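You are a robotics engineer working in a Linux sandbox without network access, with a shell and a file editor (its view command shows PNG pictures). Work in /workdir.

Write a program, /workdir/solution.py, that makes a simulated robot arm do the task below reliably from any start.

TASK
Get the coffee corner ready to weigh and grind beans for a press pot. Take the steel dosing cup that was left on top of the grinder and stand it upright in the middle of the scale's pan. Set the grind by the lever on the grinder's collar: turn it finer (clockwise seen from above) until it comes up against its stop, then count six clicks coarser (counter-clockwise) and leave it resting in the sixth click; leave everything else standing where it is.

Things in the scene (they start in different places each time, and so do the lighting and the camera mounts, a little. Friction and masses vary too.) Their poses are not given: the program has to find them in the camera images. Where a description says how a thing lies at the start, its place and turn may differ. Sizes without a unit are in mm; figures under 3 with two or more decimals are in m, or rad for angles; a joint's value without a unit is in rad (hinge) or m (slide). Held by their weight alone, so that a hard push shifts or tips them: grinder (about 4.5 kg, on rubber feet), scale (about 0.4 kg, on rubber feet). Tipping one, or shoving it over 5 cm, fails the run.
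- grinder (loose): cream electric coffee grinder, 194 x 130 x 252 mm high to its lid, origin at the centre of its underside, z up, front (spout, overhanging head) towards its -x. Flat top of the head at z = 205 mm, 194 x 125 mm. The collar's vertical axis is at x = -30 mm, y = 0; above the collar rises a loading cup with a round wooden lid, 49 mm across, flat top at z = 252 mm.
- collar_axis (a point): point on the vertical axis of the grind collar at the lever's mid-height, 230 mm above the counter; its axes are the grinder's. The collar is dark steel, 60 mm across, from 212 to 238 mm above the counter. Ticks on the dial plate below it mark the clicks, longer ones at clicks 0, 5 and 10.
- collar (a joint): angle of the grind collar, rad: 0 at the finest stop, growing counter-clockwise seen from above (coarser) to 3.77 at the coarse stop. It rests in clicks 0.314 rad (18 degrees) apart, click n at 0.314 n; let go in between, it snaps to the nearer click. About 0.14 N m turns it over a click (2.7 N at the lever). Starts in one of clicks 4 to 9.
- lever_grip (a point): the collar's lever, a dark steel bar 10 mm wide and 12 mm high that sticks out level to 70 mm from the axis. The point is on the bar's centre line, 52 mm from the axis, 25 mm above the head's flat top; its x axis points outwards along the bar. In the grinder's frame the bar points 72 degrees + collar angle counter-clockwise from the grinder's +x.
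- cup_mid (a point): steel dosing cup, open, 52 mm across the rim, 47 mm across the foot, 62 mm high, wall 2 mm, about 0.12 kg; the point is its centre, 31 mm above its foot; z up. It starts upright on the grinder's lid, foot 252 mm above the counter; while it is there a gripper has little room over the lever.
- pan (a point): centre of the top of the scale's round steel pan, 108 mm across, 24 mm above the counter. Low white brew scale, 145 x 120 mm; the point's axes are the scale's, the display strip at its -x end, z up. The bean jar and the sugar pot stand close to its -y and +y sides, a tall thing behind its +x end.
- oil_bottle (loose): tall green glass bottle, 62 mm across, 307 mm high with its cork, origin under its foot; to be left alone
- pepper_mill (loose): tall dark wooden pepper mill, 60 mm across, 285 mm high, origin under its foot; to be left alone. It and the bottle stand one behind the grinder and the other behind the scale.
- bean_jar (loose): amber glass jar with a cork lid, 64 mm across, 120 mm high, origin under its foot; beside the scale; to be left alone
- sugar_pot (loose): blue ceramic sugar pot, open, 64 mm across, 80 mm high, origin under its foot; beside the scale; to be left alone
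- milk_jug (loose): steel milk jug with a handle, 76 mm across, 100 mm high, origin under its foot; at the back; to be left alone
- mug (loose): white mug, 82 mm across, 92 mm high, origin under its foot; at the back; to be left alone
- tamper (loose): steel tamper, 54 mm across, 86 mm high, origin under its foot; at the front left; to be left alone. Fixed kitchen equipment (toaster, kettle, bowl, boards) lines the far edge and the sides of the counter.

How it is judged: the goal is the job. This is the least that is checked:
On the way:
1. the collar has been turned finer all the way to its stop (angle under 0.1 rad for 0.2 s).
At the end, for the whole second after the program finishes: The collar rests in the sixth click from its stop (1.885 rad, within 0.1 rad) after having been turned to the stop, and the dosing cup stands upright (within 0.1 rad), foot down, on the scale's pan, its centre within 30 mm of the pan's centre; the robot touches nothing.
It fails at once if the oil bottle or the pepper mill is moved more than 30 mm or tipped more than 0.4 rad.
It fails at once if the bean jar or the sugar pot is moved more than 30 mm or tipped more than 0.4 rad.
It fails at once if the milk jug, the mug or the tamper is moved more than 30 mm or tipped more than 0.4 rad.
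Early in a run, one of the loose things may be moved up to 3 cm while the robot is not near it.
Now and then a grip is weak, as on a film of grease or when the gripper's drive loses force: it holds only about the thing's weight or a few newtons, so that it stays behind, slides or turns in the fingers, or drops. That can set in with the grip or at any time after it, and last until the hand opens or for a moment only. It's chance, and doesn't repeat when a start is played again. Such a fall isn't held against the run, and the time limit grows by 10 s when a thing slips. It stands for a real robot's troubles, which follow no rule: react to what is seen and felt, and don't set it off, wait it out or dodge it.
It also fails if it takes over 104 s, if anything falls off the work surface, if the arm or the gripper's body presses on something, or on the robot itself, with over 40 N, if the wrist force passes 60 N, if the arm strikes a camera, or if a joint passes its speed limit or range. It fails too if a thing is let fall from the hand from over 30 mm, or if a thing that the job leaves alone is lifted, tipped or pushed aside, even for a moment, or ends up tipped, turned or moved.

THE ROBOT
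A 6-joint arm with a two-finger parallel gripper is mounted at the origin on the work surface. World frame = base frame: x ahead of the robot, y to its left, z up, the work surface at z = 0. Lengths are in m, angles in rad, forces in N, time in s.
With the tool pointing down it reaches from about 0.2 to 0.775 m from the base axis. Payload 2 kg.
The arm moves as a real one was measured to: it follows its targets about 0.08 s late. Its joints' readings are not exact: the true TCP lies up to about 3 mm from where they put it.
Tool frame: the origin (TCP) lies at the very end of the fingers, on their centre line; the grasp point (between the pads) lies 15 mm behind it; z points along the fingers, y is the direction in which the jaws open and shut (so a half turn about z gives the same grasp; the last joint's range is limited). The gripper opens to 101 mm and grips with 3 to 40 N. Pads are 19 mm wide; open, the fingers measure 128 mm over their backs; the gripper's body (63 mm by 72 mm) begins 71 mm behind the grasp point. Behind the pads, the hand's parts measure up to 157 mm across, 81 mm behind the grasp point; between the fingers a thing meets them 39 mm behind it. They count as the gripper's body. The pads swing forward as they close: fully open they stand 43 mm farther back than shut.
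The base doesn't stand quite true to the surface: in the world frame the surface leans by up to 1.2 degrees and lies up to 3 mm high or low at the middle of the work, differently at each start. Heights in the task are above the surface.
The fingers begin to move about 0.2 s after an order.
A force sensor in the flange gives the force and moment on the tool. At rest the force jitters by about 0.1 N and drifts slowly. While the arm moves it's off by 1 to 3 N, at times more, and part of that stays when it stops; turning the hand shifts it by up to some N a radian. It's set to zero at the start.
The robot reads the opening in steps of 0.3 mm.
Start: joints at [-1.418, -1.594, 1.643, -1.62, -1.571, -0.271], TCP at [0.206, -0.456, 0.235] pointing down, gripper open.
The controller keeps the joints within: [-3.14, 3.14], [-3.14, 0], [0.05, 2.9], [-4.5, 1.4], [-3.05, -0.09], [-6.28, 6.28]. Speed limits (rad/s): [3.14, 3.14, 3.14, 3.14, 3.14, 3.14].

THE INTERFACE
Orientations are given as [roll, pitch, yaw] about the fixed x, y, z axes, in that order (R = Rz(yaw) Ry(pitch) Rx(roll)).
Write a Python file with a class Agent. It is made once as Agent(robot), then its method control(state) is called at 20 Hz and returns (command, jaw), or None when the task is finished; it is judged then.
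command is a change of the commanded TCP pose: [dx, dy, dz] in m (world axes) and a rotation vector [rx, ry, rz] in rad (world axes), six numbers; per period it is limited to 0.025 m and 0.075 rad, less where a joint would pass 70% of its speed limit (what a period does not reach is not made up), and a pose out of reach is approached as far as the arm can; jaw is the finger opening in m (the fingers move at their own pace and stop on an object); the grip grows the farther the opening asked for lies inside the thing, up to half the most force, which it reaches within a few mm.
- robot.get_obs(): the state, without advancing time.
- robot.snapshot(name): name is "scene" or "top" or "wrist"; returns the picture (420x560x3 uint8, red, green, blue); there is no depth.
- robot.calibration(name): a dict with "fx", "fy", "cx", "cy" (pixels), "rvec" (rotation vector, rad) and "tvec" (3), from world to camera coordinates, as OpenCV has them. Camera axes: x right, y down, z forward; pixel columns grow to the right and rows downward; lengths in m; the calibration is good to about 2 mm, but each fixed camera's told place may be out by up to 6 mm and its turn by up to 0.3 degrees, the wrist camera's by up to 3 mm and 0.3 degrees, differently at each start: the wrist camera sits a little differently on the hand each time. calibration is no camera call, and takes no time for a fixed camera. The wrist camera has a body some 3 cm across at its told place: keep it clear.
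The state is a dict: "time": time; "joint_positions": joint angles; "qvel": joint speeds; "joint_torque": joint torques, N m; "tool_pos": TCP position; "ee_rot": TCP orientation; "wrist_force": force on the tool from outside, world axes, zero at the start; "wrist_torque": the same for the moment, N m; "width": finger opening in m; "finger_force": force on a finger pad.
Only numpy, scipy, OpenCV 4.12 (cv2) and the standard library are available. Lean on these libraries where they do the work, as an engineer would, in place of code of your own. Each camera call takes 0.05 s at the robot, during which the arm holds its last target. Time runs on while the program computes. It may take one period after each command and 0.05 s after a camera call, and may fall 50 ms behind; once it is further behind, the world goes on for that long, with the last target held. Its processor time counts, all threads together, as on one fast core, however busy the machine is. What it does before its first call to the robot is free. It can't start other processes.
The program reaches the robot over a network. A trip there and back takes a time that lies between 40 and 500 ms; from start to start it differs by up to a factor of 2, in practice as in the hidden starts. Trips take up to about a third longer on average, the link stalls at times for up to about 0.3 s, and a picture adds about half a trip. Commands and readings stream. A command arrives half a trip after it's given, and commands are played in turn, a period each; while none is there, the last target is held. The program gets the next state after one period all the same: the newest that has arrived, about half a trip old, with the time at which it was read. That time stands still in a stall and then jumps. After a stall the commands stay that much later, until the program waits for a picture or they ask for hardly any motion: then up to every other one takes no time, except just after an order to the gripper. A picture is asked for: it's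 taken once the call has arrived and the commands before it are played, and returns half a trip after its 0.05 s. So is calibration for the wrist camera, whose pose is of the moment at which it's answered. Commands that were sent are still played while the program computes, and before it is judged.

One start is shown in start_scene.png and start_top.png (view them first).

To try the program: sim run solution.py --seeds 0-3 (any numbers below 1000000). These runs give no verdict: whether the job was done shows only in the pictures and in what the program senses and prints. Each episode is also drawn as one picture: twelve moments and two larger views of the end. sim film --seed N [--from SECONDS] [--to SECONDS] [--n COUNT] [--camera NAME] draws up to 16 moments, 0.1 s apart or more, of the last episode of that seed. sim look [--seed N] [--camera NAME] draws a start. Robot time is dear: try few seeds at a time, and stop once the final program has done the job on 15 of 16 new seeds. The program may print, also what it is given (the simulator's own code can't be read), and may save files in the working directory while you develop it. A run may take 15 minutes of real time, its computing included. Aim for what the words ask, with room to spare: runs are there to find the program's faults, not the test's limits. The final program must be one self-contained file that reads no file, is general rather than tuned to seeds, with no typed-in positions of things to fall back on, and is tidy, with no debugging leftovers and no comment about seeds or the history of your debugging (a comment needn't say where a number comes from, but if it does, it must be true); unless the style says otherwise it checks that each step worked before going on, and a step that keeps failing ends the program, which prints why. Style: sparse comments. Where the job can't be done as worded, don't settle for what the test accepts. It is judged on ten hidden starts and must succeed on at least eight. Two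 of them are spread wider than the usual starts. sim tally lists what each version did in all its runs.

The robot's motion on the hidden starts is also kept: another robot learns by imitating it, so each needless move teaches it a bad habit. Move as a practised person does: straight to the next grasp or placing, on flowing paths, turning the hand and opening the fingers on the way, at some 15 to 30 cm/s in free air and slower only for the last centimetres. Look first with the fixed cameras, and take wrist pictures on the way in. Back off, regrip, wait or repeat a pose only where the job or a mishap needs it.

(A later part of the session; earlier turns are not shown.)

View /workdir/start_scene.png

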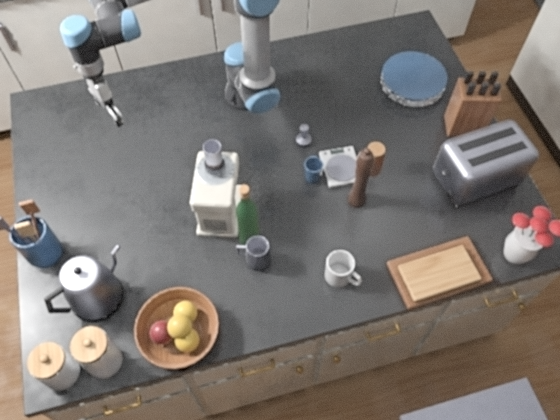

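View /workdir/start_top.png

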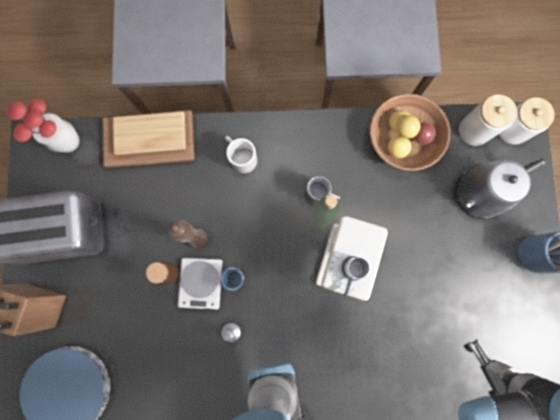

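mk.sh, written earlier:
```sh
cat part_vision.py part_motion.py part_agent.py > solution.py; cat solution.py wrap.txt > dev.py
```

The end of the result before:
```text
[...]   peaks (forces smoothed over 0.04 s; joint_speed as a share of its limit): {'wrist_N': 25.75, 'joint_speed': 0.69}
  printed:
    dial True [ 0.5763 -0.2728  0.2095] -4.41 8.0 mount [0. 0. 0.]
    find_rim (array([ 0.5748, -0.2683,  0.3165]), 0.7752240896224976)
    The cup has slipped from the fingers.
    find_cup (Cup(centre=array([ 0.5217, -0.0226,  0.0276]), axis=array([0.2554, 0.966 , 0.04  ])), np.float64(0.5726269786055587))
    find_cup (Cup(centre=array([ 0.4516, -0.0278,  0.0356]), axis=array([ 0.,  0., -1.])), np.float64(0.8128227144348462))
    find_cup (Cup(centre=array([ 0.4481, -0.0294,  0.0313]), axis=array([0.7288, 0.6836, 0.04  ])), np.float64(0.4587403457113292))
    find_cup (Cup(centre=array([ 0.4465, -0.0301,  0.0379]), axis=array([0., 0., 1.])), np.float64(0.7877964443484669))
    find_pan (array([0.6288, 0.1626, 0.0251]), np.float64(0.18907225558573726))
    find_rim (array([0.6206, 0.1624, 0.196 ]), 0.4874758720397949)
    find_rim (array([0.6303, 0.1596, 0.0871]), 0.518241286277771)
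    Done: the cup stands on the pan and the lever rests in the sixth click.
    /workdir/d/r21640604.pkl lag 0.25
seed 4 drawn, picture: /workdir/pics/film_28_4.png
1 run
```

```bash
cd /workdir; cat > pv.py <<'E'
from lib import *
import sys
L,P=pickle.load(open(sys.argv[1],'rb'));save('b',grid([p[1] for p in P[int(sys.argv[2]):]][:12],4))
last=None
for l in L:
  if l[3]!=last: print('%.1f'%l[0]['time'],l[3],np.round(l[1],3),end=' | ');last=l[3]
E
python3 pv.py d/r21640604.pkl 3; mv d/r21640604.pkl d/k4.pkl; python3 lev.py 2
```

View /workdir/pics/b.png

View /workdir/pics/a.png

```text
0.0 move_cup/cup_on_lid/travel [ 0.206 -0.456  0.235 -1.149  0.   ] | 3.5 move_cup/transfer/descend/follow [ 0.568 -0.276  0.339 -3.142  0.   ] | 4.6 move_cup/transfer/gripped/wait_for [ 0.575 -0.268  0.269 -3.142  0.   ] | 5.0 move_cup/transfer/follow [ 0.575 -0.268  0.269 -3.142  0.   ] | 7.4 move_cup/search_for_cup/travel [ 0.62   0.148  0.188 -3.775  0.   ] | 10.8 move_cup/search_for_cup/look_at/travel [ 0.165 -0.364  0.378 -4.288  0.   ] | 14.2 move_cup/transfer/follow [ 5.500e-01 -1.600e-02  1.320e-01 -3.173e+00  1.000e-03] | 17.6 move_cup/transfer/gripped/wait_for [ 0.522 -0.023  0.01  -4.971  0.349] | 17.9 move_cup/transfer/follow [ 0.522 -0.023  0.011 -4.971  0.349] | 20.3 move_cup/transfer/set_down/descend/follow [ 0.456 -0.006  0.073 -4.971 -1.187] | 20.9 move_cup/transfer/set_down [ 0.456 -0.006  0.038 -4.971 -1.187] | 21.7 move_cup/transfer/set_down/hold [ 0.456 -0.006  0.035 -4.971 -1.187] | 22.0 move_cup/transfer/look_at/travel [ 0.456 -0.006  0.035 -4.971 -1.187] | 24.8 move_cup/transfer/follow [ 4.72e-01 -2.40e-02  1.33e-01 -3.19e+00 -2.00e-03] | 27.4 move_cup/transfer/gripped/wait_for [ 0.44  -0.037  0.026 -2.478 -0.698] | 27.7 move_cup/transfer/follow [ 0.44  -0.037  0.027 -2.478 -0.698] | 30.1 move_cup/transfer/set_down/descend/follow [ 0.459 -0.022  0.054 -2.478  0.838] | 30.7 move_cup/transfer/set_down [ 0.459 -0.022  0.018 -2.478  0.838] | 31.6 move_cup/transfer/set_down/hold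 [ 0.459 -0.022  0.014 -2.478  0.838] | 32.0 move_cup/transfer/look_at/travel [ 0.458 -0.022  0.015 -2.478  0.838] | 33.8 move_cup/transfer/follow [ 4.720e-01 -2.900e-02  1.350e-01 -3.201e+00 -2.000e-03] | 36.7 move_cup/transfer/gripped/wait_for [ 0.443 -0.034  0.018 -2.388 -0.698] | 37.0 move_cup/transfer/follow [ 0.443 -0.034  0.019 -2.388 -0.698] | 39.4 move_cup/transfer/set_down/descend/follow [ 0.458 -0.02   0.07  -2.388  0.838] | 40.0 move_cup/transfer/set_down [ 0.458 -0.02   0.034 -2.388  0.838] | 41.2 move_cup/transfer/set_down/hold [ 0.458 -0.02   0.029 -2.388  0.838] | 41.5 move_cup/transfer/look_at/travel [ 0.457 -0.021  0.03  -2.388  0.838] | 43.5 move_cup/transfer/descend/follow [ 0.468 -0.031  0.136 -3.207  0.   ] | 45.1 move_cup/transfer/gripped/wait_for [ 0.447 -0.03   0.021 -3.207  0.   ] | 45.4 move_cup/transfer/follow [ 0.447 -0.03   0.021 -3.207  0.   ] | 47.6 move_cup/transfer/set_down/descend/follow [ 0.622  0.163  0.148 -3.797  0.   ] | 49.0 move_cup/transfer/set_down [ 0.629  0.163  0.041 -3.797  0.   ] | 49.0 move_cup/transfer/set_down/hold [ 0.629  0.163  0.041 -3.797  0.   ] | 49.4  [ 0.629  0.163  0.041 -3.797  0.   ] | d/r21628307.pkl Fy -13.1 15.6 Fx -4.1 7.8 w 0.009940000000000001
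d/r21628408.pkl Fy -15.5 11.6 Fx -3.8 9.6 w 0.009940000000000001
```

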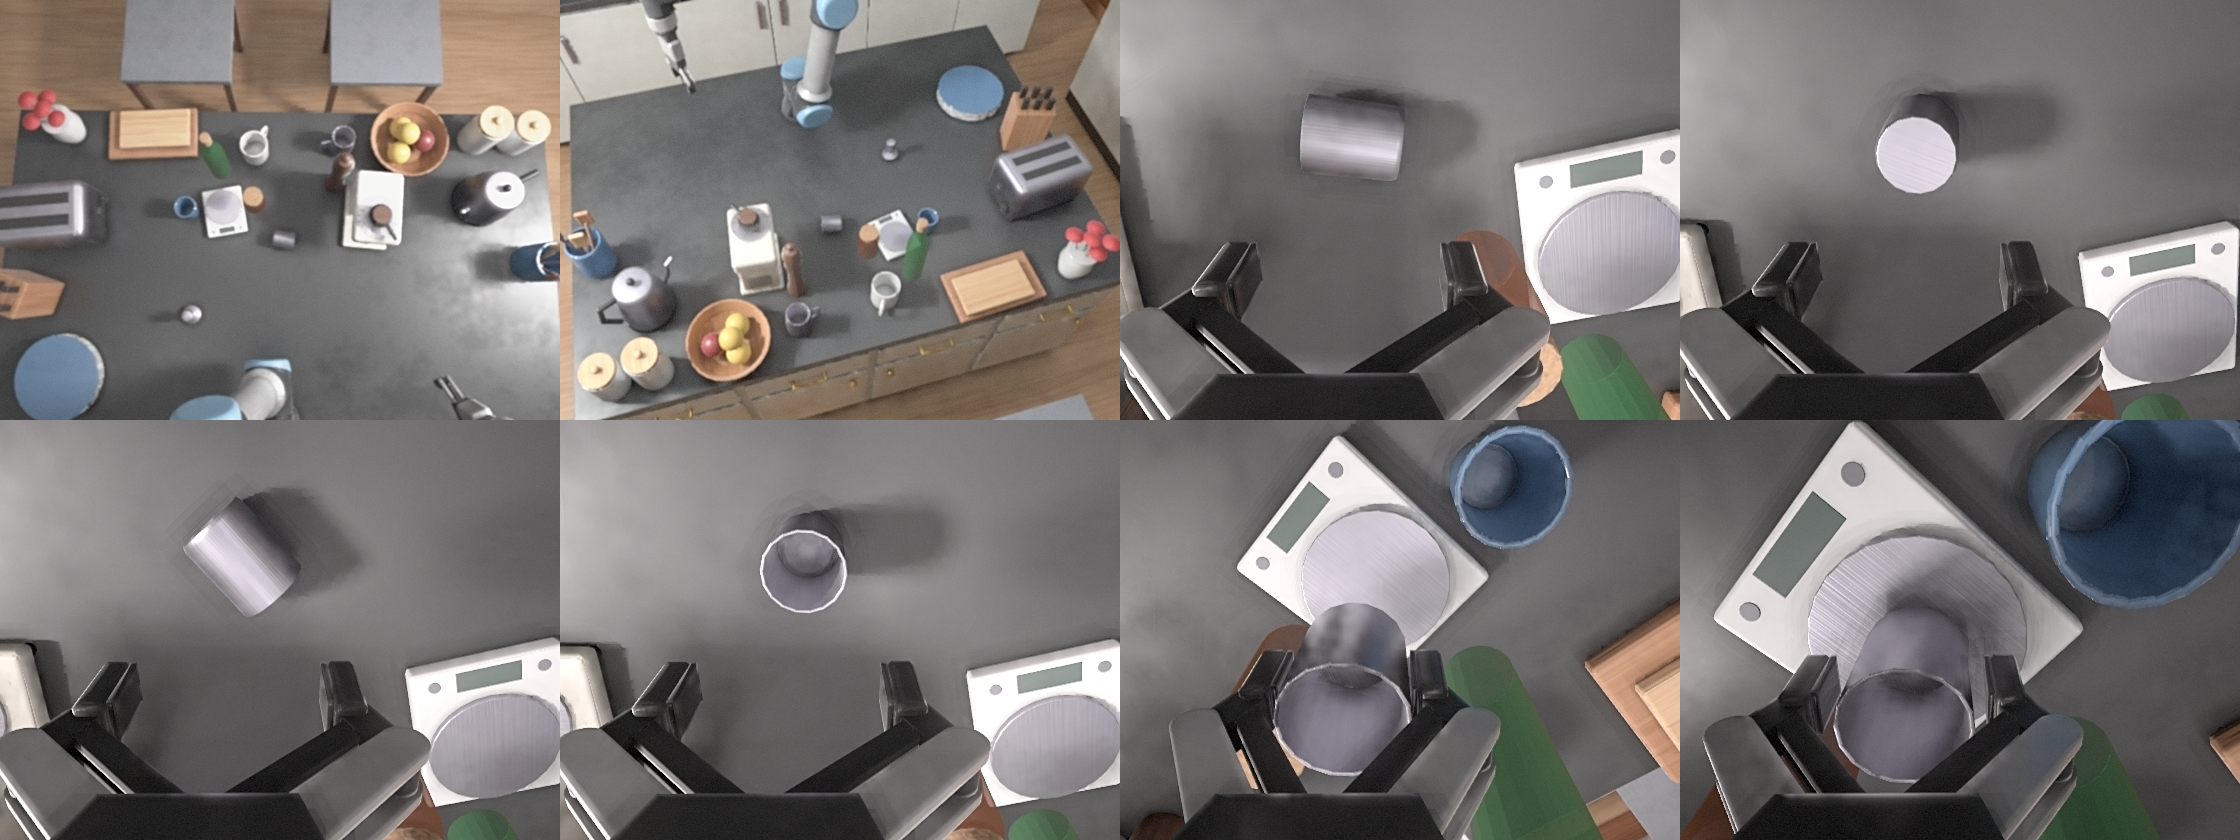

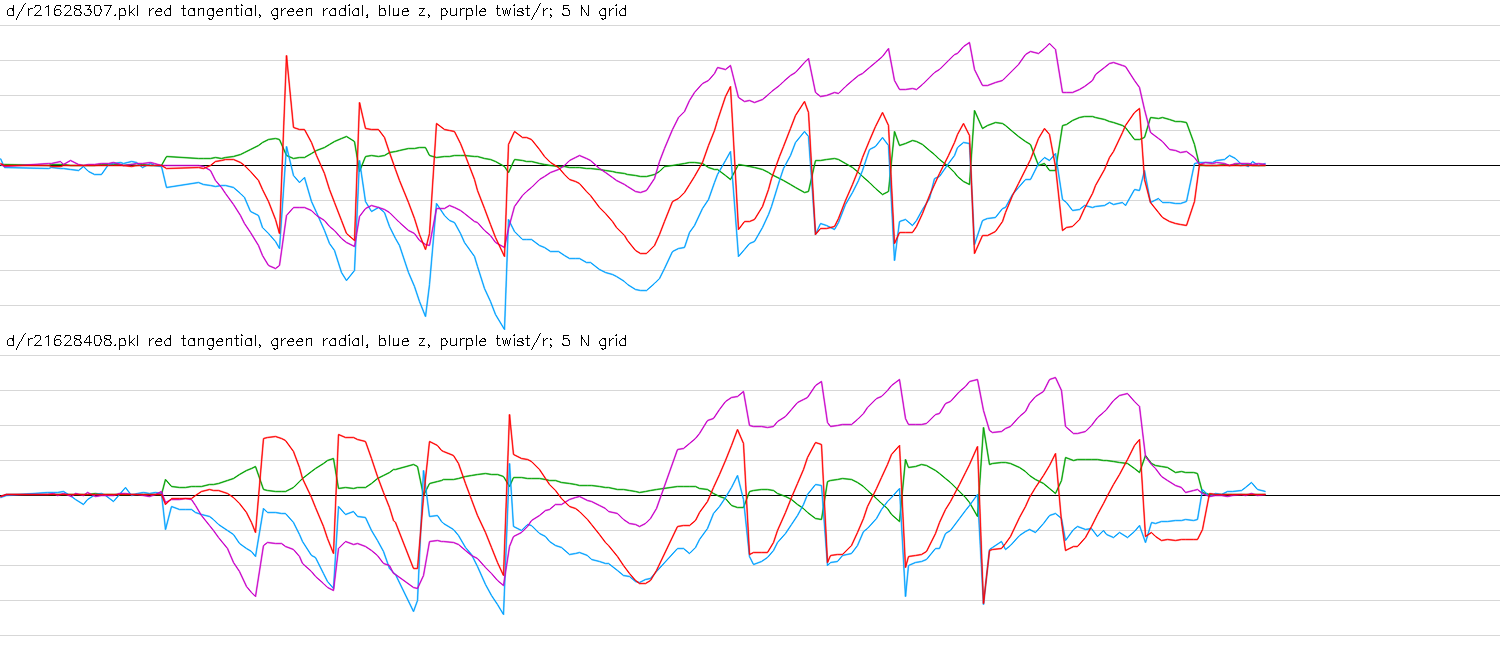

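```bash
cd /workdir; cat > tq.py <<'E'
from lib import *
import sys
for f in sorted(glob.glob('d/r*.pkl'))[-int(sys.argv[1]):]:
  L,P=pickle.load(open(f,'rb'));ks=[k for k,l in enumerate(L) if 'turn' in l[3]]
  if not ks: continue
  W=np.array([l[4] for l in L]);W-=W[ks[0]-24:ks[0]-20].mean(0);t=np.array([l[0]['time'] for l in L]);y=np.unwrap([l[0]['ee_rot'][2] for l in L])
  r=np.array([-l[0]['qvel'][5]+l[0]['qvel'][0] for l in L]);T=W[:,3]+.058*W[:,1];m=np.zeros(len(L),bool);m[ks[0]+15:ks[-1]]=1
  for s in(-1,1):
    q=m&(s*r>.85*np.median(abs(r[ks])));print(f,s,'rate %.2f'%r[q].mean(),'T mean %.2f min %.2f max %.2f'%(T[q].mean(),T[q].min(),T[q].max()),'Fy mean %.1f p5 %.1f p95 %.1f'%(W[q,1].mean(),*np.percentile(W[q,1],[5,95])),'Fz %.1f'%W[q,2].mean())
E
python3 tq.py 4
sed -i 's/^TURN_RATE = .*/TURN_RATE = 0.33/; s/^TWIST_LEAD = .*/TWIST_LEAD = 0.17/' part_vision.py; sed -i 's/(downward + 8)/(downward + 12)/' part_agent.py; sh mk.sh; sim run dev.py --seeds 2-3 | grep -v find_; python3 tq.py 2; python3 lev.py 2
```

View /workdir/pics/a.png

```text
d/r21595887.pkl -1 rate -0.49 T mean -0.65 min -1.49 max -0.03 Fy mean -0.2 p5 -8.7 p95 7.2 Fz -3.8
d/r21595887.pkl 1 rate 0.50 T mean 0.59 min -0.07 max 1.39 Fy mean 0.2 p5 -7.3 p95 8.4 Fz -6.0
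d/r21596242.pkl -1 rate -0.49 T mean -0.63 min -1.41 max -0.05 Fy mean 0.5 p5 -8.0 p95 7.0 Fz -9.3
d/r21596242.pkl 1 rate 0.50 T mean 0.56 min -0.38 max 1.37 Fy mean -0.0 p5 -8.6 p95 9.4 Fz -6.1
d/r21628307.pkl -1 rate -0.50 T mean -0.59 min -1.42 max 0.49 Fy mean -1.6 p5 -10.8 p95 5.7 Fz -10.7
d/r21628307.pkl 1 rate 0.50 T mean 0.57 min -0.00 max 1.44 Fy mean -2.4 p5 -10.1 p95 7.3 Fz -4.3
d/r21628408.pkl -1 rate -0.49 T mean -0.43 min -1.39 max 0.26 Fy mean 1.5 p5 -9.6 p95 8.4 Fz -7.1
d/r21628408.pkl 1 rate 0.50 T mean 0.56 min -0.22 max 1.34 Fy mean -2.0 p5 -8.7 p95 7.3 Fz -5.1
seed 2: ran (28.65 s, 0.14 s of it while the program computed)
  peaks (forces smoothed over 0.04 s; joint_speed as a share of its limit): {'wrist_N': 19.68, 'joint_speed': 0.41}
  printed:
    dial True [ 0.5395 -0.2861  0.203 ] -13.78 3.97 mount [0. 0. 0.]
    dial True [ 0.5362 -0.2851  0.2039] -14.06 3.94 mount [2.8 0.6 0. ]
    dial True [ 0.5365 -0.2855  0.2043] -13.97 6.03 mount [2.6 0.4 0. ]
    Done: the cup stands on the pan and the lever rests in the sixth click.
    /workdir/d/r21650841.pkl lag 0.31
seed 3: ran (31.84 s, 0.12 s of it while the program computed)
  peaks (forces smoothed over 0.04 s; joint_speed as a share of its limit): {'wrist_N': 26.2, 'joint_speed': 0.4}
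  printed:
    dial True [0.4523 0.1866 0.2051] 18.33 3.97 mount [0. 0. 0.]
    The cup has slipped from the fingers.
    dial True [0.4519 0.1867 0.206 ] 18.32 3.97 mount [0. 0. 0.]
    dial True [0.4505 0.1878 0.2056] 18.25 3.97 mount [0.6 1.  0. ]
    dial True [0.451  0.1872 0.2055] 18.22 6.0 mount [0.4 1.  0. ]
    Done: the cup stands on the pan and the lever rests in the sixth click.
    /workdir/d/r21653094.pkl lag 0.32
seed 2 drawn, picture: /workdir/pics/film_30_2.png
seed 3 drawn, picture: /workdir/pics/film_30_3.png
2 run
d/r21650841.pkl -1 rate -0.32 T mean -0.12 min -0.91 max 0.06 Fy mean 5.1 p5 -1.1 p95 7.2 Fz -7.8
d/r21650841.pkl 1 rate 0.33 T mean 0.17 min -0.02 max 0.71 Fy mean -5.6 p5 -7.8 p95 0.2 Fz -10.4
d/r21653094.pkl -1 rate -0.33 T mean -0.43 min -1.24 max 0.21 Fy mean 1.2 p5 -8.5 p95 8.3 Fz -12.1
d/r21653094.pkl 1 rate 0.33 T mean 0.47 min -0.09 max 1.32 Fy mean -1.8 p5 -9.0 p95 7.4 Fz -8.5
d/r21650841.pkl Fy -10.6 7.4 Fx -2.4 3.9 w 0.009088
d/r21653094.pkl Fy -10.1 10.6 Fx -4.6 4.8 w 0.009088
```

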